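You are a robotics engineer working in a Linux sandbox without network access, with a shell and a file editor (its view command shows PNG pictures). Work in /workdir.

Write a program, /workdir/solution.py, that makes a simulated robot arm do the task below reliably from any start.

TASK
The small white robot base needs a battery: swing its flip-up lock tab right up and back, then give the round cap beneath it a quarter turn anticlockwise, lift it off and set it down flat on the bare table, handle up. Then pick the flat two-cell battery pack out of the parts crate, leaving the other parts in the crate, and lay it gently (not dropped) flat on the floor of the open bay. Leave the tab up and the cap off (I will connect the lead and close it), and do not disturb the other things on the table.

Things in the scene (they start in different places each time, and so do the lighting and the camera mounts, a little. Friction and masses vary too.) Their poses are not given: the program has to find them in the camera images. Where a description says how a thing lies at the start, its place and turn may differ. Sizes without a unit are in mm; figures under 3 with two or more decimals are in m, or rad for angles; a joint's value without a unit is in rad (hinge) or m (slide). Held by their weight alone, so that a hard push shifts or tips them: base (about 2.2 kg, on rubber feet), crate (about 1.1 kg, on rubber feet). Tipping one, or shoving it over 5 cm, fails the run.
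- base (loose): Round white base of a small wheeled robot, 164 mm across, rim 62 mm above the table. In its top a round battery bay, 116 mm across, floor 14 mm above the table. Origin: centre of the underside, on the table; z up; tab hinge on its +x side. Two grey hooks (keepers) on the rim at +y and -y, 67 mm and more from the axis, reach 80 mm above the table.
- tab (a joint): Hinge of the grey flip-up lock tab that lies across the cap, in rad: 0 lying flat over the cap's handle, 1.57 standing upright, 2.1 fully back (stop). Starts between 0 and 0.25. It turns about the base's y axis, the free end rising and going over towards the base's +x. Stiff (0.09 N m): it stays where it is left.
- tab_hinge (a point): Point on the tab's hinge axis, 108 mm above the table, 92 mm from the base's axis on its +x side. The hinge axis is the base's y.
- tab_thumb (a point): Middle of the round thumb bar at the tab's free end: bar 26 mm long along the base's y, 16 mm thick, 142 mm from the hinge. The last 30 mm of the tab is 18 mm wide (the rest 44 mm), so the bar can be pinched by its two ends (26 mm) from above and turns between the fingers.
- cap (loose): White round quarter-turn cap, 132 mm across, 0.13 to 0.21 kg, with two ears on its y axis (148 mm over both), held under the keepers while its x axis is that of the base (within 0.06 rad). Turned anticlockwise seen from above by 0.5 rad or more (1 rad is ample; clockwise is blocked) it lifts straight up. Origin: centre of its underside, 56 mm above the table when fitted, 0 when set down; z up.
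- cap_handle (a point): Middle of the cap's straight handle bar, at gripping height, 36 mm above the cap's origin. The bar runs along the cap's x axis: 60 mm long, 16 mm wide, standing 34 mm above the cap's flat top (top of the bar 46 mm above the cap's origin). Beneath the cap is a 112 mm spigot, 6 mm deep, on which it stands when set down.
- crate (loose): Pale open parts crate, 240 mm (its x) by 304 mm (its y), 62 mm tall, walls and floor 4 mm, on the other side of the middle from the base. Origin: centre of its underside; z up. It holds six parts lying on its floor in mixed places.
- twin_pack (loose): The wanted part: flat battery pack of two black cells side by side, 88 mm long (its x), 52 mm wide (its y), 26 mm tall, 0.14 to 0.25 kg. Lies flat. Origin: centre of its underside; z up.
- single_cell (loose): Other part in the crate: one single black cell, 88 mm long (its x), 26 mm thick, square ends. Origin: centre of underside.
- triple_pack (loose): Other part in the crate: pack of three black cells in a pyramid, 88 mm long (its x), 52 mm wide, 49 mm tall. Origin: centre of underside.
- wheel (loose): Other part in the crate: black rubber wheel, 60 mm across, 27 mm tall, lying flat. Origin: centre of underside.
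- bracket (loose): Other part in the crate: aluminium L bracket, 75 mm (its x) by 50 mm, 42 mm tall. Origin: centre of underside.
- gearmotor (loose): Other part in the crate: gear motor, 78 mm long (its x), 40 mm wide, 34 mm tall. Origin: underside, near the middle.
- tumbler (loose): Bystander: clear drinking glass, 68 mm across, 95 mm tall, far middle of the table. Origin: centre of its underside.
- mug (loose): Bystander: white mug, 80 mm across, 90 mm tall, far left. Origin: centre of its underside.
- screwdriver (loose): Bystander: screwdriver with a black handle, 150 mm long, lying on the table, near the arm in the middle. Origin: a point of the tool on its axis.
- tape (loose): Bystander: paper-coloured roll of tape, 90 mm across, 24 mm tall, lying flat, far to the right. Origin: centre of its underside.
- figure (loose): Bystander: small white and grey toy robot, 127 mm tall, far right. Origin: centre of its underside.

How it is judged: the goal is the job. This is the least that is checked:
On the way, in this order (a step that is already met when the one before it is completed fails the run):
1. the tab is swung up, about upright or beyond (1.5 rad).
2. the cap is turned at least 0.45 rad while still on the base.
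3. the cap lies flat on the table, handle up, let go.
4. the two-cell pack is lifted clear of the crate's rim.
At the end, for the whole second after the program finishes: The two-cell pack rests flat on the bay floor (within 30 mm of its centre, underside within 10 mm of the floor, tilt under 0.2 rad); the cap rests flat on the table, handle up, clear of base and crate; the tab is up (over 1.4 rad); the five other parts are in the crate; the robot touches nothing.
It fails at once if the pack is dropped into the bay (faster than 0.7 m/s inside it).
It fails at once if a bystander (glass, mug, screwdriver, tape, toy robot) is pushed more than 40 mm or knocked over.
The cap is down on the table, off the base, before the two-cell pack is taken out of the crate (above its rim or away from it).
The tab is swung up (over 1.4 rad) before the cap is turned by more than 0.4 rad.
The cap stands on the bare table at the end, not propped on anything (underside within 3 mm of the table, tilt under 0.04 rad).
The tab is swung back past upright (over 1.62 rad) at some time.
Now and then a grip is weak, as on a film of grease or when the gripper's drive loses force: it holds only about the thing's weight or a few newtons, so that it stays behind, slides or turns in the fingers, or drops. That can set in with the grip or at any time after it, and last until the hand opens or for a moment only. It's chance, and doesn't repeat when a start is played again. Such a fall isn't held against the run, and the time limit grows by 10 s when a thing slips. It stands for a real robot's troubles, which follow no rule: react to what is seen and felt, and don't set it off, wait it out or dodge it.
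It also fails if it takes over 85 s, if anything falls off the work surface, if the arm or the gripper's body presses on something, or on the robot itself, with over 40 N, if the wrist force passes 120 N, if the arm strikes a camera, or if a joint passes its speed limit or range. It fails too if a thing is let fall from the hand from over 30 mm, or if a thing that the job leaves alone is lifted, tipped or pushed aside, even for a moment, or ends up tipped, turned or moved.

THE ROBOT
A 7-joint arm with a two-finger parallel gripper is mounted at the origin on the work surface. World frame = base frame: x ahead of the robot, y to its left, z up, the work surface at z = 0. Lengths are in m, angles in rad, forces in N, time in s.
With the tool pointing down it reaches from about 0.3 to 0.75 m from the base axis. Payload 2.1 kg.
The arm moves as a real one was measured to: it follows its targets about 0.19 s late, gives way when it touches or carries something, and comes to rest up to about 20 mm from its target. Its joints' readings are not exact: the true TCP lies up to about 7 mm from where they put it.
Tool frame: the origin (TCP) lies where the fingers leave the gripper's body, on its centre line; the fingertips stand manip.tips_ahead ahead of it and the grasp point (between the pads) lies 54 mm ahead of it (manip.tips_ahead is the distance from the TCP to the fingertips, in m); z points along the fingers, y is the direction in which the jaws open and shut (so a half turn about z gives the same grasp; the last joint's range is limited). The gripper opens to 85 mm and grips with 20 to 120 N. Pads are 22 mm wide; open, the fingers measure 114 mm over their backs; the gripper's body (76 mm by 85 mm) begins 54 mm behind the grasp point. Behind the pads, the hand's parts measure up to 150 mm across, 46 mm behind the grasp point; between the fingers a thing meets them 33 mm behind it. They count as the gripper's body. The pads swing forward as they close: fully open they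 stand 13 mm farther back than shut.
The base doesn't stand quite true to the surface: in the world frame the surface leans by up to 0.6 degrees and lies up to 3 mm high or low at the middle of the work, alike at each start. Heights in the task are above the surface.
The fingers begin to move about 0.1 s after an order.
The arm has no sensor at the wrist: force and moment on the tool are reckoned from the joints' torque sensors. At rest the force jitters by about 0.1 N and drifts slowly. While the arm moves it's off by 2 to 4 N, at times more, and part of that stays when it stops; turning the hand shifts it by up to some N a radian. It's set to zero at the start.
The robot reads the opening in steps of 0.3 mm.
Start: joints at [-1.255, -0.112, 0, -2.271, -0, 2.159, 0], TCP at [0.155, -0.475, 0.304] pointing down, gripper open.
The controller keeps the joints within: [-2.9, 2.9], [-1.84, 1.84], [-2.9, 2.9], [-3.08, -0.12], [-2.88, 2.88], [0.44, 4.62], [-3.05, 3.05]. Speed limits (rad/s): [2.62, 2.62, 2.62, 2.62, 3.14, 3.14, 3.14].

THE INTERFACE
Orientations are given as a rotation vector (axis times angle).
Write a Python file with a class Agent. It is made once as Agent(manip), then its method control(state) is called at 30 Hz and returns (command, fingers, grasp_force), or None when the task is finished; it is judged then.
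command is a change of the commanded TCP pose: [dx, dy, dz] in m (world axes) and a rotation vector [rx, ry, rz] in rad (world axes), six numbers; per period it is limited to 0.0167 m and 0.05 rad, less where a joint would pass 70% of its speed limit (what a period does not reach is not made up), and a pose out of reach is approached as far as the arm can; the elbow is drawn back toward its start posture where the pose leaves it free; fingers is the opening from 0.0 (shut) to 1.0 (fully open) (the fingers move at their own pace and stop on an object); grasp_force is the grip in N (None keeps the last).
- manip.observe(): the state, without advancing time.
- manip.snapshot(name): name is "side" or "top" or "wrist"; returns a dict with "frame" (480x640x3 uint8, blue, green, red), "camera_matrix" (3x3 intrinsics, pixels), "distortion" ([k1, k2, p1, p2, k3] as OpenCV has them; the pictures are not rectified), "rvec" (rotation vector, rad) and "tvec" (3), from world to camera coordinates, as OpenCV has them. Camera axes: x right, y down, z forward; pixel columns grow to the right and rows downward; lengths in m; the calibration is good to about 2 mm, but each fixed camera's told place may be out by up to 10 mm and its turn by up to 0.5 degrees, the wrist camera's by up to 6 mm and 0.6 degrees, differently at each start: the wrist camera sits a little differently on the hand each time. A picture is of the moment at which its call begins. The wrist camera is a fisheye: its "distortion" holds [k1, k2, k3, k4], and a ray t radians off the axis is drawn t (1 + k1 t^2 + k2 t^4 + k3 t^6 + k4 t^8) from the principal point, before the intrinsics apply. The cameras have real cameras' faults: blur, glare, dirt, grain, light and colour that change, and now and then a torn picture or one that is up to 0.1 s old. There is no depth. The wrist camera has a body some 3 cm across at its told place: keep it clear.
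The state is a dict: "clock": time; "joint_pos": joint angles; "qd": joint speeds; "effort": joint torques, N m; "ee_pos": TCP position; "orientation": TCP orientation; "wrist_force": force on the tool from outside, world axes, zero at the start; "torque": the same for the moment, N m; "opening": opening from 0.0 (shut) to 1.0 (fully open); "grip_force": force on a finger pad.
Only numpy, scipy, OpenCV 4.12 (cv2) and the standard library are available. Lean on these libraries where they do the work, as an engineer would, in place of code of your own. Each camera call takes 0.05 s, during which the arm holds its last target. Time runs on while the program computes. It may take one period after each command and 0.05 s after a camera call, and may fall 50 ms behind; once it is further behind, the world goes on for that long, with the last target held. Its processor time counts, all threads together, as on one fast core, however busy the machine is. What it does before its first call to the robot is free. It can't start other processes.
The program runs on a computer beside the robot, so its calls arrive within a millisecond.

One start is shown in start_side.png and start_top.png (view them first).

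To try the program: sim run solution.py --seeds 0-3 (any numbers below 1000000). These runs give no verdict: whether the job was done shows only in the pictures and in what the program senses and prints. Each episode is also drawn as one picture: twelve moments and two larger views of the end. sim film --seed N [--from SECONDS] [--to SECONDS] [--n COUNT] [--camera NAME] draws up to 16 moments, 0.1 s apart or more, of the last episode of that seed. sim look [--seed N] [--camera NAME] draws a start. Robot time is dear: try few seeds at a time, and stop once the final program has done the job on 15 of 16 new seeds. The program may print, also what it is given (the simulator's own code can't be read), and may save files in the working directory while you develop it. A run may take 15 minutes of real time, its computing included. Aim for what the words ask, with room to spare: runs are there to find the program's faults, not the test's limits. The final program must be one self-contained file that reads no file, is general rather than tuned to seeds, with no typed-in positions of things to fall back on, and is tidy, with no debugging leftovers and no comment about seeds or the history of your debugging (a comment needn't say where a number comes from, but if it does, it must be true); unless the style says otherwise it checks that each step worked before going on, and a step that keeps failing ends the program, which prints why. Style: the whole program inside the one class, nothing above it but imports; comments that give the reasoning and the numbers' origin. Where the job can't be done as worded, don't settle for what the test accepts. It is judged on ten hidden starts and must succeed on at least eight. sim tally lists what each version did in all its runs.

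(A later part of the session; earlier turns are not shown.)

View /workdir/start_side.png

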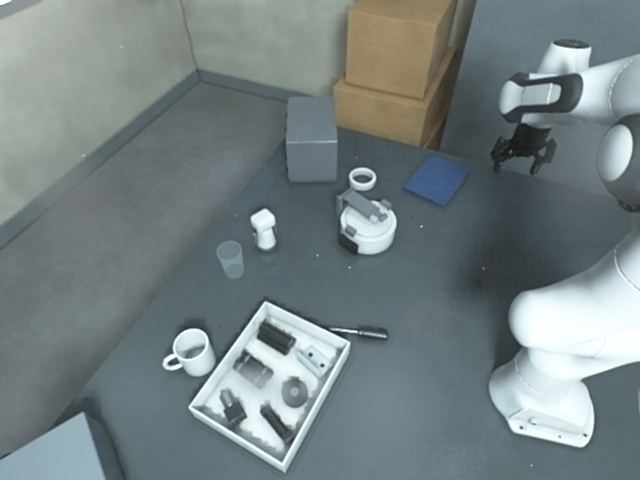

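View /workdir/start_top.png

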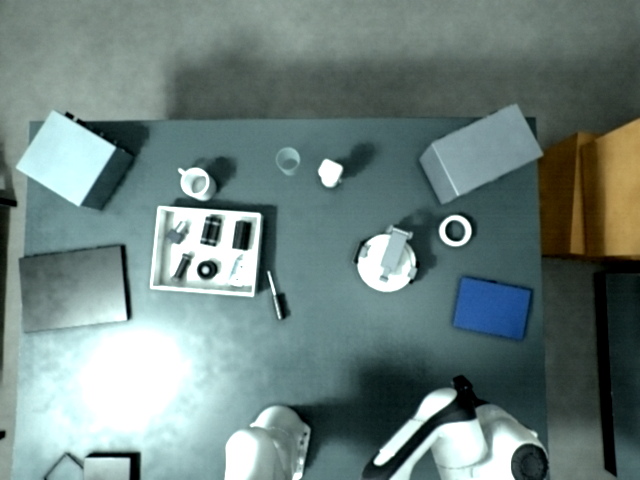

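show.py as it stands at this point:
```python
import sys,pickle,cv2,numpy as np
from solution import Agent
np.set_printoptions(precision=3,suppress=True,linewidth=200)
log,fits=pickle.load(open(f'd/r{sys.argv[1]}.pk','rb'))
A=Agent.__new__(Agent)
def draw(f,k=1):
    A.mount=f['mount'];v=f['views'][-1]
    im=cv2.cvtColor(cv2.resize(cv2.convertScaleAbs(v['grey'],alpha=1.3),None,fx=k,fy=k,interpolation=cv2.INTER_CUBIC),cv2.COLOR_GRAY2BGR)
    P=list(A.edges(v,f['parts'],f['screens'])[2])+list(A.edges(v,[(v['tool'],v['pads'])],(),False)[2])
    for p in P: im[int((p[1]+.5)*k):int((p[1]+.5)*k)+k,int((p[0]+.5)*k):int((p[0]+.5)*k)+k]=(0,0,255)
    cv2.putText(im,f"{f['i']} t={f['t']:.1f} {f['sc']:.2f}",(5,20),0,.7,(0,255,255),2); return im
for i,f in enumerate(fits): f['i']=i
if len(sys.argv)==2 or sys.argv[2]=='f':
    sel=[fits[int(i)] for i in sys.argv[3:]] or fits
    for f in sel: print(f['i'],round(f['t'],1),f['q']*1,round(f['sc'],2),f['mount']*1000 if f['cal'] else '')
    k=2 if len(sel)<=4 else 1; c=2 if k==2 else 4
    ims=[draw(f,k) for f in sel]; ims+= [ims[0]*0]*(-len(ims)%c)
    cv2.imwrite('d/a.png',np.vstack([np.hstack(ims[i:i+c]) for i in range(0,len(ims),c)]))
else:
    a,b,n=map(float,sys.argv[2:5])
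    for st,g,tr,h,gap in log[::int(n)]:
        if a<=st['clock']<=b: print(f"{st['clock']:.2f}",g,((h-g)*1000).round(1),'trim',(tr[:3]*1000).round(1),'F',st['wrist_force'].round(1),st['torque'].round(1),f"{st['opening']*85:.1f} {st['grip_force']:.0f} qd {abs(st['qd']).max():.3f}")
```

```bash
cd /workdir; python3 show.py 30989 9 64 9 | cut -c1-175
```

```bash
cd /workdir; sim run dev.py --seeds 2 | tee out
```

```text
9.24 [ 0.588 -0.322  0.241  0.    -0.     0.429] [  3.4  -0.9  -1.8 -12.8  -3.7   2.1] trim [0.1 0.8 5.5] F [0.4 5.1 0.8] [0.2 0.  0.4] 84.9 0 qd 0.003
9.54 [ 0.559 -0.334  0.23   0.    -0.002  0.428] [27.6  8.5  7.3 -8.2  1.9 -0.4] trim [-7.1  0.5  7.7] F [1.4 6.6 0.3] [ 0.2 -0.   0.5] 54.0 0 qd 0.162
9.84 [ 0.524 -0.349  0.218  0.001 -0.003  0.426] [ 24.8   5.9   9.8   6.8  26.7 -10.1] trim [-7.5  0.7  7.6] F [ 1.   5.3 -0.4] [0.1 0.1 0.4] 52.1 0 qd 0.385
10.14 [ 0.519 -0.351  0.216  0.001 -0.003  0.426] [ -2.   -4.1   0.9   9.2  27.6 -14.1] trim [-8.   4.5  6.3] F [1.2 4.2 0.6] [0.1 0.  0.4] 52.1 0 qd 0.208
10.44 [ 0.519 -0.351  0.216  0.001 -0.003  0.426] [-5.6  0.4  0.4  5.4 22.8 -9.9] trim [-3.7  5.9  6.2] F [1.4 5.2 0.8] [ 0.1 -0.   0.4] 52.1 0 qd 0.025
10.74 [ 0.519 -0.351  0.216  0.001 -0.003  0.426] [-2.6  2.6  1.2  1.4 17.  -4.3] trim [-0.3  4.2  5.4] F [ 1.7  4.6 -0. ] [0.1 0.  0.3] 52.1 0 qd 0.021
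11.04 [ 0.519 -0.351  0.216  0.001 -0.003  0.426] [-1.4  2.3  1.7 -1.4 12.2 -2.1] trim [1.3 2.  4.1] F [ 1.7  5.8 -0.7] [0.1 0.1 0.5] 52.1 0 qd 0.017
11.34 [ 0.519 -0.351  0.216  0.001 -0.003  0.426] [-0.4  2.2  2.  -0.8  7.   1. ] trim [ 2.1 -0.1  2.4] F [ 1.   4.8 -0.4] [0.1 0.1 0.4] 52.1 0 qd 0.018
11.64 [ 0.519 -0.351  0.216  0.001 -0.003  0.426] [-0.3  0.9  2.3 -0.5  2.   0.9] trim [ 2.3 -1.5  0.5] F [ 1.3  4.7 -0.3] [0.1 0.1 0.4] 52.1 0 qd 0.017
11.94 [ 0.519 -0.351  0.216  0.001 -0.003  0.426] [-0.2 -0.3  0.3  0.2 -0.6 -0.3] trim [ 2.5 -1.6 -1.4] F [ 0.9  4.  -0.3] [0.1 0.1 0.3] 52.1 0 qd 0.014
12.59 [ 0.52  -0.351  0.198  0.001 -0.003  0.431] [-1.5  0.7 11.9  4.5  4.6 -3.5] trim [  0.9  -0.5 -11.1] F [0.8 6.1 1.3] [0.1 0.  0.5] 52.1 0 qd 0.102
12.89 [ 0.52  -0.352  0.175  0.001 -0.002  0.436] [-1.9  1.   6.6  9.1  8.1 -3.1] trim [ 1.9 -1.4 -6.7] F [ 1.9  5.1 -0.6] [0.1 0.1 0.4] 52.1 0 qd 0.172
13.19 [ 0.52  -0.352  0.171  0.001 -0.001  0.437] [-0.5 -0.3 -6.2  8.1  5.3  0.3] trim [ 2.4 -1.4 -2.1] F [-0.5  4.6 -0.2] [0.1 0.1 0.4] 52.1 0 qd 0.038
13.49 [ 0.52  -0.352  0.171  0.001 -0.001  0.437] [ 0.8 -0.5 -6.2  4.7  1.2  1.4] trim [ 2.2 -1.   2.4] F [1.1 5.8 1.3] [ 0.2 -0.   0.5] 52.1 0 qd 0.012
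13.79 [ 0.52  -0.352  0.171  0.001 -0.001  0.437] [ 1.5 -0.7 -4.3  1.4 -1.4  2. ] trim [ 1.2 -0.6  6.8] F [ 1.6  6.1 -1.5] [0.1 0.2 0.5] 52.1 0 qd 0.022
14.09 [ 0.52  -0.352  0.171  0.001 -0.001  0.437] [ 2.3 -1.6  0.4 -3.8 -6.8  2. ] trim [-0.6  0.5  8.2] F [0.6 6.  0.2] [0.1 0.1 0.5] 52.1 0 qd 0.018
14.39 [ 0.52  -0.352  0.171  0.001 -0.001  0.437] [ 2.4 -1.8  1.2 -5.  -7.6  2. ] trim [-2.8  2.1  7.1] F [ 0.7  5.4 -0.1] [0.1 0.1 0.4] 52.1 0 qd 0.005
14.69 [ 0.52  -0.352  0.171  0.001 -0.001  0.437] [ 1.  -1.  -0.4 -3.1 -4.3  1.9] trim [-4.3  3.4  6.7] F [1.1 5.9 0. ] [0.1 0.  0.5] 52.1 0 qd 0.014
14.99 [ 0.52  -0.352  0.171  0.001 -0.001  0.437] [ 0.2 -0.4 -0.9 -2.3 -2.7  2. ] trim [-4.4  3.5  6.8] F [0.7 5.8 0. ] [0.1 0.1 0.5] 33.8 0 qd 0.005
15.29 [ 0.52  -0.352  0.173  0.003 -0.004  0.437] [ 0.1  0.1 -2.8 -3.3  0.9  2.3] trim [-3.6  4.5 11.8] F [ 1.7  4.1 -0.5] [-0.  -0.3  0.2] 25.1 28 qd 0.001
15.59 [ 0.52  -0.352  0.185  0.011 -0.022  0.437] [  0.1   0.4  -9.1 -12.7  13.2   0.3] trim [-4.4 11.6 14.9] F [ 0.6  3.1 -4. ] [-0.4  0.3  0.3] 25.1 28 qd 0.072
15.89 [ 0.522 -0.351  0.207  0.025 -0.052  0.437] [ -1.2   0.1 -15.3 -22.2  29.8  -3.5] trim [-3.6 11.1 15.9] F [ 0.2  1.6 -4.7] [-0.9  0.4  0.4] 25.1 28 qd 0.111
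16.19 [ 0.529 -0.347  0.233  0.044 -0.093  0.437] [ -4.7  -1.3 -17.  -29.6  32.4  -4.9] trim [ 4.2  6.  26.3] F [ 0.4  4.1 -3.7] [-0.2  0.4  0.4] 25.1 27 qd 0.178
16.49 [ 0.544 -0.341  0.261  0.067 -0.141  0.437] [ -6.1  -1.2  -9.5 -35.1  26.1  -3.7] trim [ 3.8  6.5 26.6] F [ 2.7  4.9 -3.9] [-0.2  0.   0.4] 25.1 27 qd 0.166
16.79 [ 0.566 -0.33   0.285  0.091 -0.193  0.437] [-11.6  -3.5  -8.9 -36.9  30.1  -3.4] trim [ 4.1  8.3 24.4] F [ 2.1  3.1 -5.5] [-0.5  0.3  0.2] 25.1 27 qd 0.153
17.09 [ 0.594 -0.317  0.3    0.115 -0.245  0.437] [-19.7  -5.5  -6.3 -39.1  36.1  -2. ] trim [ 5.8 12.  15.6] F [ 1.6  0.6 -5.7] [-1.3  0.4  0.1] 25.1 26 qd 0.129
17.39 [ 0.623 -0.304  0.306  0.139 -0.296  0.437] [-24.8  -7.2  -0.3 -36.8  39.3   2.5] trim [10.3  7.8 19.4] F [ 0.6  1.1 -4.8] [-1.2  0.7  0.2] 25.1 26 qd 0.202
17.69 [ 0.649 -0.292  0.304  0.16  -0.34   0.437] [-24.7  -6.7   7.9 -31.5  41.2  11.3] trim [10.   8.  19.4] F [-1.   1.7 -4.3] [-1.2  1.3  0.2] 25.1 25 qd 0.158
17.99 [ 0.669 -0.282  0.297  0.176 -0.376  0.437] [-21.5  -4.5  14.  -27.5  35.1  15.4] trim [ 9.7  8.2 19.5] F [-2.3  1.8 -1.1] [-1.   1.3  0.2] 25.1 25 qd 0.130
18.29 [ 0.682 -0.276  0.29   0.187 -0.399  0.437] [-15.6  -1.2  16.2 -22.5  25.6  15.9] trim [ 9.5  8.3 19.6] F [-1.3  1.7 -0.8] [-0.9  1.3  0.2] 25.1 25 qd 0.110
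18.59 [ 0.687 -0.274  0.287  0.191 -0.408  0.437] [ -8.6   2.4  14.4 -16.3  14.6  15.5] trim [ 9.3  8.3 19.6] F [-1.6  2.9  0.1] [-0.8  1.2  0.3] 25.1 24 qd 0.057
18.89 [ 0.687 -0.274  0.287  0.191 -0.408  0.437] [ -5.6   3.8  12.9 -13.   10.5  15.8] trim [ 9.3  8.3 19.6] F [-2.1  2.3  0. ] [-0.8  1.4  0.3] 25.1 25 qd 0.001
19.19 [ 0.681 -0.27   0.3    0.178 -0.397  0.453] [ 0.9  0.9  1.2 -0.  -1.7  1.9] trim [ 6.6  8.7 18.3] F [-0.6  4.4  0.7] [-0.3  0.5  0.4] 33.4 0 qd 0.041
19.49 [ 0.681 -0.27   0.3    0.178 -0.397  0.453] [  5.1   7.4  10.5  -1.6 -12.2  14.7] trim [ 6.5  8.7 18.4] F [-0.3  3.5  1.4] [-0.2  0.5  0.3] 52.1 0 qd 0.009
19.79 [ 0.672 -0.274  0.321  0.178 -0.397  0.453] [ 13.2  10.8  -8.6  -1.4 -11.9  14.5] trim [-8.8  3.8 10. ] F [-0.2  3.9  0.3] [-0.2  0.5  0.3] 52.1 0 qd 0.113
20.09 [ 0.662 -0.279  0.345  0.178 -0.397  0.453] [  7.5   2.  -14.4   3.5   3.6   1.2] trim [-10.6   1.8   9.5] F [ 0.1  4.8 -0.6] [-0.3  0.6  0.4] 52.1 0 qd 0.209
20.39 [ 0.654 -0.284  0.345  0.135 -0.301  0.449] [  5.3   2.5   8.1  40.6 -93.    5.9] trim [-3.8  2.8  9.6] F [0.6 5.3 1.4] [-0.3  0.5  0.5] 69.8 0 qd 0.140
20.69 [ 0.637 -0.296  0.346  0.043 -0.094  0.441] [   2.5   13.2    3.2   79.5 -148.2   20.9] trim [-4.3  2.3  9.8] F [-0.8  4.6  1.7] [-0.1  0.2  0.4] 84.9 0 qd 0.675
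20.99 [ 0.629 -0.301  0.346 -0.     0.003  0.437] [ -8.    9.6   8.   38.6 -59.   16.5] trim [-4.9  1.9 10.2] F [1.6 5.6 0.1] [0.1 0.2 0.4] 84.9 0 qd 0.475
21.29 [ 0.629 -0.301  0.346 -0.     0.003  0.437] [-7.1  3.4  5.1  9.9 -9.6  9.6] trim [-0.5 -2.4  5.8] F [0.7 6.6 0.2] [0.1 0.1 0.5] 84.9 0 qd 0.105
21.59 [ 0.629 -0.301  0.346 -0.     0.003  0.437] [-2.9 -1.4  0.3  5.2 -3.7  4.1] trim [ 3.4 -2.7  3.7] F [2.1 5.  0.2] [0.1 0.  0.4] 84.9 0 qd 0.087
21.89 [ 0.629 -0.301  0.346 -0.     0.003  0.437] [ 1.1 -0.7 -1.   1.1  0.1  0.6] trim [ 3.8 -1.5  4.4] F [0.2 5.4 0.5] [0.1 0.  0.4] 84.9 0 qd 0.035
22.40 [ 0.627 -0.302  0.337 -0.     0.003  0.438] [ 4.2  0.5  8.7 -2.   1.  -2.1] trim [ 2.5 -3.1  3.4] F [0.5 5.2 0.3] [0.1 0.  0.4] 84.9 0 qd 0.005
22.70 [ 0.615 -0.307  0.291 -0.     0.002  0.443] [ 14.2   0.4  42.9  -7.5   1.  -15.1] trim [ 0.8 -6.   7.9] F [1.7 5.4 0.7] [0.1 0.1 0.4] 84.9 0 qd 0.338
23.00 [ 0.6   -0.313  0.239 -0.     0.     0.449] [ 16.2  -1.3  43.3 -12.3   2.7 -27. ] trim [ 0.6 -5.4  7.1] F [-0.9  5.9  0.8] [0.2 0.  0.5] 84.9 0 qd 0.497
23.30 [ 0.595 -0.315  0.218  0.     0.     0.451] [  4.7  -2.5  13.5  -8.7  12.2 -25.5] trim [-1.7 -3.4 -3.1] F [0.4 4.9 0.5] [ 0.1 -0.   0.4] 84.9 0 qd 0.264
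23.60 [ 0.595 -0.315  0.218  0.     0.     0.451] [ -2.1  -1.5  -7.9  -3.7  21.2 -21. ] trim [-1.4 -1.2 -0.7] F [ 0.8  6.  -0.5] [0.2 0.1 0.5] 84.9 0 qd 0.017
24.05 [ 0.583 -0.321  0.205 -0.004  0.001  0.469] [ 10.6   3.3   6.5  -2.4  15.5 -30.5] trim [ 1.2 -1.3 13.4] F [ 0.1  4.4 -1.5] [0.1 0.2 0.3] 68.2 0 qd 0.075
24.35 [ 0.566 -0.328  0.187 -0.009  0.002  0.494] [ 18.8   3.1  20.6  -5.7  -1.2 -24.3] trim [-0.6 -0.9 12.3] F [0.6 4.7 0.4] [0.1 0.1 0.4] 47.9 0 qd 0.250
24.65 [ 0.566 -0.328  0.187 -0.009  0.002  0.495] [ 2.6 -2.8  2.8 -3.6  3.2 -7.1] trim [-4.9  1.4  8.2] F [ 1.1  5.5 -0.3] [0.1 0.1 0.4] 47.9 0 qd 0.109
24.95 [ 0.566 -0.328  0.187 -0.009  0.002  0.495] [-1.5 -0.5  0.8 -3.4  3.3 -0.5] trim [-4.9  2.7  7.4] F [ 1.6  5.5 -0.6] [0.1 0.1 0.4] 47.9 0 qd 0.045
25.25 [ 0.566 -0.328  0.187 -0.009  0.002  0.495] [-2.2 -0.1  1.3 -4.2  2.   1.8] trim [-2.9  2.8  6.2] F [1.6 5.9 0.4] [0.2 0.  0.5] 47.9 0 qd 0.002
25.55 [ 0.566 -0.328  0.187 -0.009  0.002  0.495] [-2.2 -0.1  1.3 -4.2  1.8  1.9] trim [-0.9  2.9  5. ] F [ 1.6  5.8 -0.2] [0.2 0.  0.5] 47.9 0 qd 0.002
25.85 [ 0.566 -0.328  0.187 -0.009  0.002  0.495] [-2.   0.3  1.3 -2.   0.5  0.1] trim [1.  2.8 3.8] F [ 1.8  6.3 -0.1] [0.2 0.1 0.5] 47.9 0 qd 0.012
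26.15 [ 0.566 -0.328  0.187 -0.009  0.002  0.495] [-1.7  0.9  1.3 -0.1 -0.5 -0.4] trim [2.6 2.2 2.6] F [ 0.9  5.1 -0.5] [0.1 0.1 0.4] 47.9 0 qd 0.003
26.45 [ 0.566 -0.328  0.185 -0.009  0.002  0.495] [-1.6  1.   2.5  0.1 -0.6 -0.2] trim [ 3.6  1.6 -1.1] F [ 1.1  5.1 -0.6] [0.1 0.1 0.4] 47.9 0 qd 0.001
26.75 [ 0.566 -0.328  0.163 -0.009  0.002  0.495] [-2.6  1.8 15.1  5.1  7.9  0.1] trim [  3.5   1.6 -10.6] F [-0.7  4.2  0.3] [0.1 0.1 0.4] 47.9 0 qd 0.161
27.05 [ 0.566 -0.328  0.152 -0.009  0.002  0.495] [-1.3  1.4 -4.8  7.4 11.   0.5] trim [ 4.8  0.5 -6.4] F [0.5 4.8 0.4] [ 0.1 -0.   0.4] 47.9 0 qd 0.136
27.35 [ 0.566 -0.328  0.152 -0.009  0.002  0.495] [-0.2  0.8 -9.2  5.2  6.7  0.6] trim [ 5.3 -0.4 -1.9] F [ 0.3  5.2 -0.3] [0.1 0.1 0.4] 47.9 0 qd 0.016
27.65 [ 0.566 -0.328  0.152 -0.009  0.002  0.495] [ 0.9  0.2 -8.4  2.7  2.4  0.6] trim [ 5.  -0.8  2.6] F [ 0.1  5.4 -0.3] [0.1 0.1 0.4] 47.9 0 qd 0.006
27.95 [ 0.566 -0.328  0.152 -0.009  0.002  0.495] [ 1.9 -0.4 -4.3 -0.5 -3.1  0.6] trim [ 3.8 -0.7  7. ] F [ 0.4  6.3 -0.8] [0.2 0.1 0.5] 47.9 0 qd 0.026
28.25 [ 0.566 -0.328  0.152 -0.009  0.002  0.495] [ 3.  -1.  -0.  -3.8 -8.8  0.5] trim [ 1.5 -0.1  8.5] F [ 1.5  5.2 -0.8] [0.1 0.1 0.4] 47.9 0 qd 0.012
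28.55 [ 0.566 -0.328  0.152 -0.009  0.002  0.495] [ 3.2 -1.2  0.8 -4.4 -9.9  0.5] trim [-1.3  0.9  7.9] F [ 1.3  4.3 -0.5] [0.1 0.1 0.3] 47.9 0 qd 0.002
28.85 [ 0.566 -0.328  0.152 -0.009  0.002  0.495] [ 3.  -1.1  0.6 -4.2 -9.5  0.6] trim [-4.1  2.   7.2] F [ 1.2  4.9 -0.8] [0.1 0.1 0.4] 47.9 0 qd 0.007
29.15 [ 0.566 -0.328  0.152 -0.009  0.002  0.495] [ 1.6 -0.2 -1.  -2.2 -6.2  0.6] trim [-5.2  2.3  7.1] F [ 2.2  6.8 -0.9] [0.2 0.1 0.5] 44.4 0 qd 0.014
29.45 [ 0.566 -0.328  0.152 -0.009  0.002  0.495] [ 0.5  0.4 -0.6 -1.2 -4.8  0.3] trim [-5.2  2.3  7.1] F [ 1.1  5.3 -1.6] [0.1 0.1 0.4] 14.8 60 qd 0.018
29.75 [ 0.566 -0.328  0.152 -0.009  0.002  0.574] [  0.4   0.5  -0.8  -0.9  -4.4 -70.7] trim [-2.1  7.8  7.2] F [ 1.1  5.4 -0.1] [0.3 0.  0.4] 14.8 60 qd 0.145
30.05 [ 0.566 -0.328  0.152 -0.009  0.002  0.811] [   0.7    1.1   -0.7    2.    -6.3 -180.7] trim [-2.3  7.9  7.7] F [-1.3  2.3 -0.9] [-0.6  0.1  0.4] 14.8 60 qd 0.676
30.35 [ 0.566 -0.328  0.152 -0.009  0.002  1.139] [   0.3    0.6   -0.5    9.6  -10.1 -249.7] trim [-2.9  8.2 10.3] F [ 0.6  3.6 -1.2] [-0.6  0.1  0.4] 14.8 60 qd 0.959
30.65 [ 0.566 -0.328  0.152 -0.009  0.002  1.491] [  -0.     0.6    0.3   12.   -10.3 -265.2] trim [ 0.8  5.8 15.2] F [-1.   3.8 -1.2] [-0.7  0.   0.4] 14.8 60 qd 1.108
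30.95 [ 0.566 -0.328  0.152 -0.009  0.002  1.796] [  -0.1    0.6    2.5   13.3   -8.8 -229.1] trim [ 0.8  5.6 15.3] F [-2.2  3.6 -1.3] [-0.7  0.1  0.3] 14.8 60 qd 1.030
31.25 [ 0.566 -0.328  0.152 -0.009  0.002  1.988] [  -0.4    0.6    3.3   13.1   -8.1 -142.2] trim [ 0.8  5.6 15.4] F [-2.6  2.5 -2. ] [-0.8  0.1  0.2] 14.8 60 qd 0.748
31.55 [ 0.566 -0.328  0.152 -0.009  0.002  2.02 ] [ -0.4   0.7   3.5  12.7  -7.7 -26.7] trim [ 0.7  5.5 15.4] F [-4.1  1.9 -1.8] [-0.8  0.1  0.3] 14.8 60 qd 0.218
31.85 [ 0.566 -0.328  0.155 -0.009  0.002  2.02 ] [-0.4  0.7  0.  12.7 -7.6 -3.9] trim [ 2.   4.7 21. ] F [-4.8  3.1 -1.9] [-0.8  0.2  0.3] 14.8 60 qd 0.029
32.15 [ 0.566 -0.328  0.183 -0.009  0.002  2.02 ] [  2.    2.  -14.9  11.6  -9.5  -0.7] trim [ 3.7  4.9 27.1] F [-3.8  5.3 -2. ] [0.1 0.2 0.2] 14.8 60 qd 0.207
32.45 [ 0.566 -0.328  0.189 -0.009  0.002  2.02 ] [  3.8   3.9  14.   10.1 -15.4  -3.5] trim [ 2.2  6.3 25.2] F [-3.7  4.7 -0.2] [0.1 0.2 0.2] 14.8 60 qd 0.120
32.75 [ 0.542 -0.301  0.189 -0.008  0.002  2.02 ] [ 23.7 -18.6  12.8  16.8  -6.1  -5.1] trim [ 2.4  9.  18.8] F [-3.   3.8 -0.9] [-0.   0.2  0.2] 14.8 60 qd 0.196
33.05 [ 0.495 -0.247  0.189 -0.005  0.001  2.02 ] [ 49.4 -38.1   2.6  29.6   4.8  10.8] trim [ 3.7 12.2 18.6] F [-2.5  4.2 -0.7] [0.  0.1 0.2] 14.8 60 qd 0.734
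33.35 [ 0.444 -0.189  0.189 -0.002  0.001  2.02 ] [ 53.8 -36.4   5.9  30.4  11.6  20.6] trim [ 2.6 11.6 18.1] F [-3.6  5.8 -1.9] [-0.   0.1  0.2] 14.8 60 qd 0.899
33.65 [ 0.41  -0.151  0.189 -0.     0.     2.02 ] [ 33.6 -18.3   7.9  30.3  18.5  20.6] trim [ 1.6 10.8 17.5] F [-4.1  5.  -2.3] [-0.   0.1  0.2] 14.8 60 qd 0.676
33.95 [ 0.406 -0.146  0.18   0.     0.     2.02 ] [ 3.6  6.9 19.  23.8 18.7 20.2] trim [-1.  10.7 10.1] F [-3.8  5.4 -1.2] [0.1 0.2 0.2] 14.8 60 qd 0.226
34.25 [ 0.406 -0.146  0.141  0.     0.     2.02 ] [-6.4 10.4 41.1 21.3 14.8 18.8] trim [-2.2  9.2  9.8] F [-3.5  4.6 -0.2] [0.1 0.2 0.2] 14.8 60 qd 0.380
34.55 [ 0.406 -0.146  0.122  0.     0.     2.02 ] [-9.3 10.1 21.  27.8 14.8 15.3] trim [-1.9  8.2  9.2] F [-3.9  5.9 -1.5] [0.1 0.2 0.2] 14.8 60 qd 0.332
34.85 [ 0.406 -0.146  0.104  0.     0.     2.02 ] [-9.3  8.4 19.2 27.5 14.8 12.2] trim [2.  3.3 5. ] F [-2.5  6.  -1.2] [0.  0.1 0.1] 14.8 60 qd 0.217
35.15 [ 0.406 -0.146  0.104  0.     0.     2.02 ] [-8.6  4.8  2.7 23.1 10.6  6.6] trim [ 6.3 -0.9  1. ] F [-3.9  5.2 -1.2] [0.1 0.2 0.2] 14.8 60 qd 0.141
35.45 [ 0.406 -0.146  0.104  0.     0.     2.02 ] [-3.5  0.6 -1.2 20.2  7.4  2.1] trim [10.5 -3.   1.4] F [-5.   4.7 -1.7] [-0.   0.2  0.3] 14.8 60 qd 0.055
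35.75 [ 0.406 -0.146  0.104  0.     0.     2.02 ] [ 0.8 -0.7 -0.  15.6  2.6 -0.4] trim [11.3 -2.6  1.8] F [-4.2  5.2 -1.2] [0.  0.2 0.3] 14.8 60 qd 0.037
36.05 [ 0.406 -0.146  0.104  0.     0.     2.02 ] [ 1.7 -0.3  0.2 11.2  0.4 -0.3] trim [10.  -2.2  1.6] F [-4.2  5.4 -0.4] [0.1 0.2 0.3] 14.8 60 qd 0.030
36.35 [ 0.406 -0.146  0.104  0.     0.     2.02 ] [ 1.9 -0.7  0.1  6.8  0.3 -0.1] trim [ 8.3 -1.7  1.5] F [-4.4  5.7 -1.1] [0.1 0.2 0.3] 14.8 60 qd 0.030
36.65 [ 0.406 -0.146  0.104  0.     0.     2.02 ] [ 2.1 -0.9  0.1  2.4  0.7  0. ] trim [ 6.5 -1.   1.4] F [-3.8  5.  -2.2] [0.  0.2 0.2] 14.8 60 qd 0.028
36.95 [ 0.406 -0.146  0.104  0.     0.     2.02 ] [ 2.1 -0.7  0.1 -0.1  0.6  0.1] trim [ 5.  -0.4  1.4] F [-3.4  4.2 -1.4] [0.1 0.2 0.2] 14.8 60 qd 0.018
37.25 [ 0.406 -0.146  0.099  0.     0.     2.02 ] [ 1.2 -0.5  3.6 -1.  -0.4  0. ] trim [ 6.4 -1.2  2.3] F [-3.5  4.8 -1.9] [0.  0.2 0.2] 14.8 60 qd 0.027
37.55 [ 0.406 -0.146  0.092  0.     0.     2.02 ] [ 1.9 -1.1  8.  -3.3 -5.6 -0.7] trim [ 9.1 -2.6  4.1] F [-3.6  4.8 -2.1] [0.  0.2 0.2] 14.8 60 qd 0.078
37.85 [ 0.409 -0.148  0.094 -0.006 -0.011  2.018] [0. 0. 0. 0. 0. 0.] trim [ 9.  -3.7  5.6] F [-6.8  7.6  8.2] [0.9 1.3 0.3] 14.8 62 qd 0.011
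38.15 [ 0.409 -0.148  0.094 -0.006 -0.011  2.018] [ 1.6 -2.2  1.2 -4.3 -7.  -3. ] trim [ 9.  -3.7  5.6] F [-3.3  6.   0.3] [0.1 0.2 0.2] 43.1 0 qd 0.018
38.45 [ 0.408 -0.148  0.1   -0.006 -0.011  2.018] [ 1.9 -2.7 -4.3 -5.  -7.7 -3.5] trim [ 3.  -0.7  6.6] F [-2.1  4.6 -0.6] [-0.   0.1  0.1] 47.9 0 qd 0.009
38.75 [ 0.408 -0.148  0.132 -0.006 -0.011  2.018] [  1.9  -1.9 -31.1  -3.9  -1.9  -1.4] trim [-0.   2.7  5.1] F [-3.1  6.1 -1.6] [0.  0.2 0.2] 47.9 0 qd 0.261
39.05 [ 0.407 -0.145  0.146 -0.005 -0.01   2.018] [  4.1  -4.3 -11.9  -8.   -0.5   1.7] trim [-1.3  4.7  8.3] F [-3.2  5.5 -0.7] [0.  0.2 0.2] 47.9 0 qd 0.314
39.35 [ 0.397 -0.122  0.159 -0.001 -0.002  2.018] [ 10.1 -17.8  -8.1  -7.2  -8.1   2.2] trim [-3.5  8.   7.9] F [-3.5  4.4 -0.5] [-0.   0.2  0.2] 83.6 0 qd 0.187
39.65 [ 0.395 -0.118  0.162  0.     0.     2.018] [ 1.7  1.3 -1.4 -0.   1.6  4.4] trim [-6.4  8.2  8.8] F [-3.5  6.3 -0.1] [0.1 0.2 0.2] 84.9 0 qd 0.201
39.95 [ 0.395 -0.118  0.162  0.     0.     2.018] [-3.4  4.3  3.2 -2.1 -2.9  2.9] trim [-4.8  4.7  6.9] F [-4.4  4.9  0.1] [0.1 0.2 0.3] 84.9 0 qd 0.007
40.40 [ 0.395 -0.118  0.188  0.     0.     2.018] [ -3.    2.6 -22.4  -2.2  -5.   -1.2] trim [10.1 -1.6 14.3] F [-4.6  5.9 -0.5] [0.1 0.2 0.2] 84.9 0 qd 0.063
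40.70 [ 0.395 -0.118  0.231  0.     0.     2.018] [  9.9  -3.  -29.7  -5.7 -14.   -5.2] trim [ 9.4 -1.6 14.8] F [-3.1  4.8 -1.2] [-0.   0.1  0.2] 84.9 0 qd 0.506
41.00 [ 0.397 -0.115  0.241  0.     0.     1.998] [  7.5  -6.8   3.1 -10.8 -23.   13.8] trim [ 5.4  1.9 11.9] F [-3.7  5.8  0.5] [0.  0.2 0.2] 84.9 0 qd 0.236
41.30 [ 0.415 -0.087  0.247  0.     0.     1.825] [-11.2 -26.2   2.4  -2.4 -19.  133. ] trim [3.7 2.7 5.5] F [-4.2  5.   0.1] [0.  0.2 0.3] 84.9 0 qd 0.578
41.60 [ 0.446 -0.038  0.257  0.     0.     1.521] [-27.7 -38.2  -6.3  -3.7 -18.1 227.7] trim [3.4 3.2 5.5] F [-3.1  4.2 -1.3] [-0.1  0.2  0.3] 84.9 0 qd 1.273
41.90 [0.484 0.024 0.27  0.    0.    1.142] [-34.2 -44.8  -5.7  -8.9 -26.  282.9] trim [2.7 3.7 5.3] F [-2.1  6.7 -0.2] [0.1 0.2 0.4] 84.9 0 qd 1.671
42.20 [0.525 0.088 0.284 0.    0.    0.745] [-37.1 -44.   -5.1   0.  -31.2 297. ] trim [2.  2.9 5.2] F [-1.2  6.1 -1.2] [0.  0.2 0.4] 84.9 0 qd 1.801
42.50 [0.561 0.146 0.297 0.    0.    0.385] [-35.6 -39.2  -3.4  -0.3 -33.4 270.8] trim [1.4 3.  5.1] F [ 0.5  5.4 -0.4] [0.1 0.1 0.4] 84.9 0 qd 1.684
42.80 [0.588 0.189 0.306 0.    0.    0.118] [-28.6 -26.9  -1.6   2.2 -31.9 201.1] trim [0.9 2.8 4.9] F [ 0.8  4.6 -0.4] [0.1 0.1 0.4] 84.9 0 qd 1.275
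43.10 [0.6   0.208 0.31  0.    0.    0.001] [-15.4  -8.6   0.5   5.2 -27.5  88. ] trim [0.7 2.3 4.6] F [0.9 5.1 0.5] [0.1 0.  0.4] 84.9 0 qd 0.632
43.40 [0.601 0.208 0.31  0.    0.    0.   ] [ -3.4   1.8   0.5   4.3 -23.2  12. ] trim [4.4 1.  3.5] F [ 1.9  4.3 -0.5] [0.1 0.1 0.4] 84.9 0 qd 0.117
43.70 [0.601 0.208 0.31  0.    0.    0.   ] [  1.3  -1.6  -0.1  -3.3 -19.9   1.9] trim [4.7 1.2 3.4] F [ 2.   3.3 -0.9] [0.1 0.1 0.3] 84.9 0 qd 0.090
44.00 [0.601 0.208 0.31  0.    0.    0.   ] [  1.7  -1.1  -0.1 -10.1 -18.8   1.1] trim [3.1 2.6 3.5] F [1.3 3.1 0.6] [0.1 0.  0.3] 84.9 0 qd 0.073
44.30 [0.601 0.208 0.31  0.    0.    0.   ] [  1.   -0.3  -0.6 -14.  -17.2   0.9] trim [1.9 3.2 3.8] F [ 1.8  4.1 -0.9] [0.2 0.1 0.4] 84.9 0 qd 0.062
44.60 [0.601 0.208 0.31  0.    0.    0.   ] [  0.5   0.2  -0.8 -11.  -12.7  -4.9] trim [1.2 3.2 4.5] F [ 2.   4.  -1.4] [0.2 0.1 0.4] 84.9 0 qd 0.053
44.90 [0.601 0.208 0.31  0.    0.    0.   ] [  0.1   0.5  -0.3  -7.9  -8.5 -10.7] trim [0.9 2.9 5. ] F [ 1.8  3.  -0.4] [0.1 0.1 0.3] 84.9 0 qd 0.048
45.57 [ 0.601  0.208  0.308 -0.    -0.    -0.001] [ -0.6   0.6   1.8  -3.6  -2.7 -18.4] trim [2.2 2.7 4.6] F [ 2.3  3.6 -0.2] [0.1 0.  0.3] 84.9 0 qd 0.002
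45.87 [ 0.61   0.205  0.271 -0.    -0.    -0.02 ] [-9.3  1.6 33.3 -5.4  6.3 -4.9] trim [ 2.5 -3.9 -4.4] F [0.1 4.3 1.4] [0.1 0.1 0.3] 62.0 0 qd 0.127
46.17 [ 0.625  0.199  0.21  -0.    -0.001 -0.05 ] [-11.6  -4.1  44.6  -6.6  15.3   3. ] trim [ 2.2 -6.2 -4.4] F [-0.2  2.5 -0.2] [0.1 0.1 0.2] 62.0 0 qd 0.389
46.47 [ 0.637  0.195  0.161 -0.    -0.002 -0.075] [-10.1  -8.1  28.8  -3.1  17.9   7.3] trim [11.2 -5.1  7.3] F [ 1.6  4.7 -0.3] [ 0.1 -0.   0.4] 62.0 0 qd 0.381
46.77 [ 0.64   0.194  0.152 -0.    -0.002 -0.08 ] [  0.8 -10.8   6.2   3.7   1.5  -2. ] trim [11.3 -2.4  5.3] F [ 2.7  3.8 -0.6] [ 0.1 -0.   0.4] 62.0 0 qd 0.135
47.07 [ 0.64   0.194  0.152 -0.    -0.002 -0.08 ] [ 3.1 -6.   2.8  2.9 -1.6  2.9] trim [8.7 2.1 2.4] F [1.  3.6 0.3] [0.1 0.  0.3] 62.0 0 qd 0.047
47.37 [ 0.64   0.194  0.152 -0.    -0.002 -0.08 ] [ 1.3 -0.5  2.   0.4 -1.4  3.1] trim [6.9 4.6 0.1] F [ 1.1  3.2 -0.4] [0.1 0.1 0.3] 62.0 0 qd 0.035
47.82 [ 0.64   0.194  0.149  0.001 -0.002 -0.08 ] [ 0.7  0.6  1.9 -1.6  0.4 -0.3] trim [ 4.6  3.7 -2.1] F [2.7 3.3 0.9] [ 0.1 -0.1  0.3] 62.0 0 qd 0.003
48.12 [ 0.639  0.194  0.13   0.008 -0.005 -0.081] [-0.8  0.9 13.5 -6.6 10.8 -3.5] trim [ -5.1   3.1 -11.2] F [2.2 3.6 1.6] [ 0.1 -0.1  0.3] 62.0 0 qd 0.090
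48.42 [ 0.639  0.193  0.105  0.018 -0.008 -0.082] [-6.2  1.4  9.1 -9.  22.9 -9.6] trim [-2.8  5.1 -7.1] F [1.5 4.3 0.4] [ 0.1 -0.   0.4] 62.0 0 qd 0.189
48.72 [ 0.639  0.193  0.086  0.026 -0.01  -0.083] [-5.4  3.1  6.5 -5.5 18.8 -8.5] trim [ 0.8  5.1 -2.5] F [ 1.8  4.  -0.2] [ 0.1 -0.   0.4] 62.0 0 qd 0.132
49.02 [ 0.639  0.193  0.083  0.026 -0.011 -0.084] [-4.9  3.4 -1.8  0.1 14.6 -2.3] trim [5.3 1.9 0.2] F [1.9 2.3 0.6] [ 0.  -0.1  0.2] 62.0 0 qd 0.036
49.32 [ 0.639  0.193  0.083  0.026 -0.011 -0.084] [-1.5  0.2 -0.1  2.3  9.1  0.1] trim [8.3 0.4 1.3] F [ 1.8  3.7 -1.4] [0.1 0.1 0.3] 62.0 0 qd 0.024
49.62 [ 0.639  0.193  0.083  0.026 -0.011 -0.084] [ 0.7 -0.6  1.8  3.   4.5 -0.3] trim [8.5 0.5 1.2] F [-2.3  2.2  1.1] [-0.   0.8  0.3] 49.8 52 qd 0.067
49.92 [ 0.639  0.193  0.097  0.023 -0.009 -0.084] [  1.6  -0.6 -11.5   7.2   1.3  -0.3] trim [ 5.6 -0.6  9.8] F [ 1.2  2.5 -0. ] [ 0.  -0.   0.2] 49.8 52 qd 0.007
50.22 [ 0.639  0.193  0.137  0.012 -0.005 -0.084] [  6.1  -0.8 -37.1  16.8  -4.8  -1.2] trim [ 5.7 -1.   9.7] F [ 2.1  2.3 -1.9] [ 0.  -0.   0.2] 49.8 52 qd 0.255
50.52 [ 0.639  0.193  0.174  0.002 -0.001 -0.084] [  9.   -0.7 -27.5  18.5  -6.2   1.5] trim [12.9 -0.4 17.1] F [ 1.4  3.7 -0.2] [ 0.  -0.1  0.3] 49.8 52 qd 0.299
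50.82 [ 0.639  0.193  0.181  0.     0.    -0.084] [ 15.7   1.    8.8  22.  -25.9   3.1] trim [15.6  0.3 21.1] F [ 1.2  3.9 -1. ] [0.1 0.1 0.3] 49.8 52 qd 0.109
51.12 [ 0.632  0.173  0.181 -0.     0.    -0.095] [ 23.   17.9  12.1  19.4 -25.   11.7] trim [14.5 -4.9 12.6] F [ 1.6  4.7 -1.6] [0.2 0.1 0.4] 49.8 52 qd 0.077
51.42 [ 0.611  0.122  0.181 -0.002  0.    -0.126] [36.9 39.7  0.9  5.1 -9.2 16.8] trim [14.1 -4.4 12.6] F [ 2.   6.  -1.5] [ 0.2 -0.   0.5] 49.8 52 qd 0.323
51.72 [ 0.583  0.049  0.181 -0.003  0.001 -0.169] [47.2 50.1  1.2 -0.9 -7.8 25.9] trim [13.4 -4.5 12.5] F [ 2.   3.9 -1.2] [ 0.1 -0.   0.3] 49.8 52 qd 0.521
52.02 [ 0.551 -0.032  0.181 -0.005  0.001 -0.218] [48.  52.1  2.9 -0.9 -3.8 28.8] trim [12.6 -4.3 12.3] F [ 1.1  3.2 -1.8] [0.1 0.1 0.3] 49.8 52 qd 0.491
52.32 [ 0.52  -0.112  0.181 -0.006  0.002 -0.266] [42.7 47.4  3.5  0.6  0.2 26.3] trim [11.7 -4.  12.1] F [ 1.7  3.  -1.5] [0.1 0.  0.3] 49.8 52 qd 0.365
52.62 [ 0.493 -0.179  0.181 -0.008  0.002 -0.306] [33.7 36.8  4.4  3.2  2.1 19.2] trim [11.  -3.6 11.9] F [ 0.9  4.  -1.6] [0.1 0.  0.4] 49.8 52 qd 0.336
52.92 [ 0.477 -0.221  0.181 -0.009  0.002 -0.331] [23.1 19.6  4.9  5.5  2.5  7.3] trim [10.5 -3.2 11.7] F [ 1.2  3.  -2.4] [0.1 0.1 0.3] 49.8 52 qd 0.259
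53.22 [ 0.476 -0.233  0.181 -0.009  0.002 -0.336] [ 9.8 -0.5  4.9  6.1  2.4 -8.1] trim [13.3 -4.5 11.6] F [ 1.6  3.3 -1.6] [0.1 0.  0.4] 49.8 52 qd 0.104
53.52 [ 0.504 -0.263  0.181 -0.009  0.002 -0.336] [-17.6  22.5   6.8   3.8  -3.7 -10. ] trim [11.7 -3.7  9.8] F [ 0.5  4.1 -1.5] [0.2 0.1 0.3] 49.8 52 qd 0.186
53.82 [ 0.543 -0.305  0.181 -0.009  0.002 -0.336] [-29.2  32.2  12.   -0.3 -12.4 -10.3] trim [11.3 -3.7  9.6] F [ 1.8  4.3 -0.5] [ 0.1 -0.   0.4] 49.8 52 qd 0.677
54.12 [ 0.565 -0.329  0.181 -0.009  0.002 -0.336] [-15.   15.1   9.3  -2.1  -8.1 -11.2] trim [11.  -3.4  9.4] F [ 1.9  2.7 -0.9] [ 0.  -0.1  0.3] 49.8 52 qd 0.636
54.42 [ 0.566 -0.33   0.181 -0.009  0.002 -0.336] [  4.3  -2.5   2.5  -0.   -5.  -10.3] trim [10.1 -3.   5.7] F [ 1.8  2.7 -1.1] [ 0.1 -0.   0.3] 49.8 52 qd 0.125
54.72 [ 0.566 -0.33   0.181 -0.009  0.002 -0.336] [ 6.4 -1.1 -0.8  7.9 -4.6 -7.8] trim [ 5.6 -1.3  5.7] F [ 3.1  2.7 -1.8] [ 0.1 -0.   0.3] 49.8 52 qd 0.040
55.02 [ 0.566 -0.33   0.181 -0.009  0.002 -0.336] [ 6.3 -1.1 -1.2 11.6 -5.6 -6.4] trim [ 1.1 -0.4  6.6] F [ 2.8  4.1 -2. ] [0.2 0.  0.4] 49.8 52 qd 0.034
55.32 [ 0.566 -0.33   0.181 -0.009  0.002 -0.336] [ 5.2 -2.4 -1.6  8.1 -1.7 -0.3] trim [-3.5  1.2  7.9] F [ 1.9  3.7 -2. ] [0.1 0.1 0.3] 49.8 52 qd 0.040
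55.62 [ 0.566 -0.33   0.181 -0.009  0.002 -0.336] [ 2.7 -1.9 -2.8  6.7  4.4  5.8] trim [-7.1  3.3 10. ] F [ 2.1  4.1 -1.4] [ 0.1 -0.   0.4] 49.8 52 qd 0.047
55.92 [ 0.566 -0.33   0.181 -0.009  0.002 -0.336] [-0.7  0.   0.   6.7  5.7  9.8] trim [-7.8  4.1 11.4] F [ 1.   4.1 -2. ] [0.2 0.  0.3] 49.8 52 qd 0.051
56.49 [ 0.566 -0.33   0.18  -0.007  0.003 -0.337] [-2.6  1.2  3.1  5.7  4.9 14.5] trim [-6.1  3.6 10.1] F [ 1.8  3.8 -1.4] [ 0.1 -0.   0.3] 49.8 52 qd 0.002
56.79 [ 0.567 -0.33   0.161  0.012  0.017 -0.35 ] [-4.7  3.6 19.  -8.9 -5.7 26.3] trim [-2.   4.6  7.6] F [ 1.1  2.2 -0.9] [ 0.1 -0.   0.2] 49.8 52 qd 0.041
57.09 [ 0.567 -0.33   0.161  0.012  0.018 -0.35 ] [-7.1  6.5  3.9  4.  11.  17.6] trim [2.5 0.4 3.2] F [ 1.8  4.4 -2.2] [ 0.1 -0.   0.4] 49.8 52 qd 0.072
57.39 [ 0.567 -0.33   0.161  0.012  0.018 -0.35 ] [-5.5  3.5 -0.9  3.9  8.1 11.9] trim [ 7.  -3.8  3.1] F [ 2.4  4.2 -0.8] [ 0.1 -0.1  0.4] 49.8 52 qd 0.064
57.69 [ 0.567 -0.33   0.161  0.012  0.018 -0.35 ] [-0.8 -0.1  0.5  0.7 -0.3  6.4] trim [ 9.5 -5.   3.1] F [ 2.9  3.4 -1. ] [ 0.1 -0.1  0.4] 49.8 52 qd 0.052
57.99 [ 0.567 -0.33   0.159  0.012  0.018 -0.35 ] [ 1.4 -0.5  1.3  1.2 -2.4  1.3] trim [10.6 -5.6  3.3] F [ 0.8  4.1 -0.8] [ 0.1 -0.   0.3] 49.8 52 qd 0.018
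58.29 [ 0.567 -0.33   0.141  0.012  0.018 -0.35 ] [  5.4  -2.8  16.7 -10.7 -19.9  -0.3] trim [ 6.8 -3.  -2.3] F [ 1.5  3.4 -1.3] [0.1 0.  0.3] 49.8 52 qd 0.122
58.59 [ 0.567 -0.33   0.116  0.012  0.018 -0.35 ] [ 1.5  0.  13.3 -3.3 -7.4  0.8] trim [ 0.3  1.8 -6.6] F [ 3.1  2.9 -1.9] [ 0.1 -0.   0.3] 49.8 52 qd 0.184
58.89 [ 0.567 -0.331  0.1    0.012  0.018 -0.35 ] [-2.6  3.2  0.7  2.2  1.6  1.6] trim [ 3.4 -0.8  0.1] F [ 1.8  2.9 -1.3] [ 0.1 -0.1  0.3] 49.8 52 qd 0.098
59.19 [ 0.567 -0.331  0.099  0.012  0.018 -0.35 ] [-2.4  1.7 -3.1 -0.7 -1.9  1.1] trim [ 5.7 -3.1  4.2] F [ 0.2  2.6 -1.2] [0.1 0.  0.2] 49.8 52 qd 0.013
59.49 [ 0.567 -0.331  0.099  0.012  0.018 -0.35 ] [-0.  -0.3 -0.3 -4.3 -7.8  1.3] trim [ 6.9 -3.6  5.7] F [ 2.4  2.9 -1.5] [ 0.1 -0.   0.3] 49.8 52 qd 0.021
59.79 [ 0.567 -0.33   0.096  0.012  0.018 -0.35 ] [  1.2  -0.7   3.7  -5.3 -10.4   1.6] trim [ 7.3 -3.8  6.1] F [ 1.6  3.5 -2.2] [0.1 0.  0.3] 49.8 52 qd 0.007
60.09 [ 0.567 -0.33   0.089  0.012  0.018 -0.35 ] [ 0.9 -0.5  9.2 -4.2 -8.7  1.6] trim [ 8.2 -4.3  7. ] F [ 0.2  3.1 -2.1] [0.1 0.1 0.2] 49.8 52 qd 0.021
60.39 [ 0.567 -0.33   0.081  0.012  0.018 -0.35 ] [ 0.  -0.1 11.6 -1.  -3.   1.6] trim [ 9.4 -5.   8.4] F [-0.2  3.1  3.8] [0.3 0.3 0.2] 49.8 53 qd 0.017
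60.69 [ 0.566 -0.33   0.076  0.012  0.018 -0.35 ] [ 1.6 -1.  17.  -3.1 -7.5  1.7] trim [10.5 -5.6  9.5] F [0.7 3.  2.5] [0.3 0.3 0.3] 49.8 53 qd 0.009
60.99 [ 0.569 -0.332  0.093  0.009  0.009 -0.348] [ 0.3 -0.2  0.2 -0.3 -0.7  0.1] trim [ 8.1 -4.2  9.3] F [-0.4  4.   1.3] [0.3 0.2 0.3] 49.8 52 qd 0.022
61.29 [ 0.569 -0.332  0.099  0.009  0.009 -0.348] [  4.3  -2.4  -1.8  -5.3 -10.    0.7] trim [ 3.3 -1.5 12.4] F [ 1.3  3.1 -0.5] [0.1 0.1 0.3] 60.1 0 qd 0.010
61.59 [ 0.569 -0.332  0.14   0.009  0.009 -0.348] [  3.2  -1.9 -34.7  -2.2  -5.7   0.7] trim [-1.5 -0.   9.2] F [ 2.2  3.4 -0.8] [ 0.1 -0.   0.3] 60.1 0 qd 0.199
61.89 [ 0.569 -0.332  0.179  0.009  0.009 -0.348] [  2.1  -1.9 -28.   -1.8  -2.8   0.3] trim [ 1.5 -2.9 13.4] F [0.8 3.2 0.7] [ 0.1 -0.   0.3] 60.1 0 qd 0.301
62.19 [ 0.58  -0.336  0.18   0.006  0.006 -0.348] [ -6.   -0.3  12.7  -8.1 -14.   -0.6] trim [ 2.6 -0.3  6.4] F [1.1 3.3 1.1] [0.1 0.1 0.3] 68.2 0 qd 0.058
62.49 [ 0.6   -0.343  0.175  0.     0.    -0.348] [-17.4   7.9  10.    0.   -4.1  -3.3] trim [4.5 2.2 1.9] F [ 1.2  2.6 -0.7] [0.1 0.1 0.2] 84.9 0 qd 0.263
62.79 [ 0.6   -0.343  0.175  0.     0.    -0.348] [-0.6  3.4 -2.5  1.1 -0.8  1.7] trim [ 7.8 -1.9  0.2] F [ 2.8  2.  -0.5] [ 0.1 -0.   0.3] 84.9 0 qd 0.186
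63.09 [ 0.6   -0.343  0.175  0.     0.    -0.348] [ 4.5  0.4 -2.8  0.6  0.3  2.4] trim [ 5.2 -3.1  3.5] F [ 1.1  3.  -0.4] [0.1 0.1 0.3] 84.9 0 qd 0.036
```

```text
seed 2: ran (83.0 s, 2.17 s of it while the program computed)
  peaks (forces smoothed over 0.04 s; joint_speed as a share of its limit): {'wrist_N': 20.8, 'joint_speed': 0.37}
  printed:
      9.7 s  base at [ 0.499  0.27   0.004  0.003 -0.004 -0.434  0.183], fit 0.66
     22.2 s  tab at 2.00 rad, fit 0.61
     23.6 s  cap on the base, turned 0.03 rad, fit 0.64
     30.6 s  turned the cap by 1.52 rad
     36.5 s  set down [3.  1.8 2.7] mm from the plan
     39.1 s  cap at [ 0.296  0.228  0.006 -0.018  0.012  1.16 ], fit 0.72
     44.3 s  found the pack at [ 0.565 -0.327  0.003  0.001 -0.    -0.089], fit 0.66
     47.5 s  taking the pack at [ 0.564 -0.325  0.006  0.11  -0.02  -0.081], fit 0.47
     48.4 s  the hand met something on the way in
     53.3 s  found the pack at [ 0.566 -0.327  0.003 -0.    -0.    -0.089], fit 0.65
     56.6 s  taking the pack at [ 0.567 -0.324  0.004  0.155 -0.053 -0.082], fit 0.53
     57.7 s  the hand met something on the way in
     63.4 s  found the pack at [ 0.566 -0.326  0.002 -0.    -0.002 -0.081], fit 0.65
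     66.7 s  taking the pack at [ 0.567 -0.326  0.     0.003 -0.031 -0.089], fit 0.54
     67.7 s  the hand met something on the way in
     72.5 s  found the pack at [ 0.567 -0.325  0.002 -0.    -0.001 -0.078], fit 0.66
     75.8 s  taking the pack at [ 0.568 -0.326 -0.    -0.018 -0.046 -0.082], fit 0.52
     76.8 s  the hand met something on the way in
     81.7 s  found the pack at [ 0.567 -0.325  0.002 -0.    -0.002 -0.077], fit 0.65
     81.7 s  stopped: cannot get the pack into the bay
    id 1007 mount [ 0.0028  0.0028  0.0023 -0.0107 -0.0024  0.016 ] spot [0.292 0.226]
seed 2 drawn, picture: /workdir/pics/film_40_2.png
1 run
```

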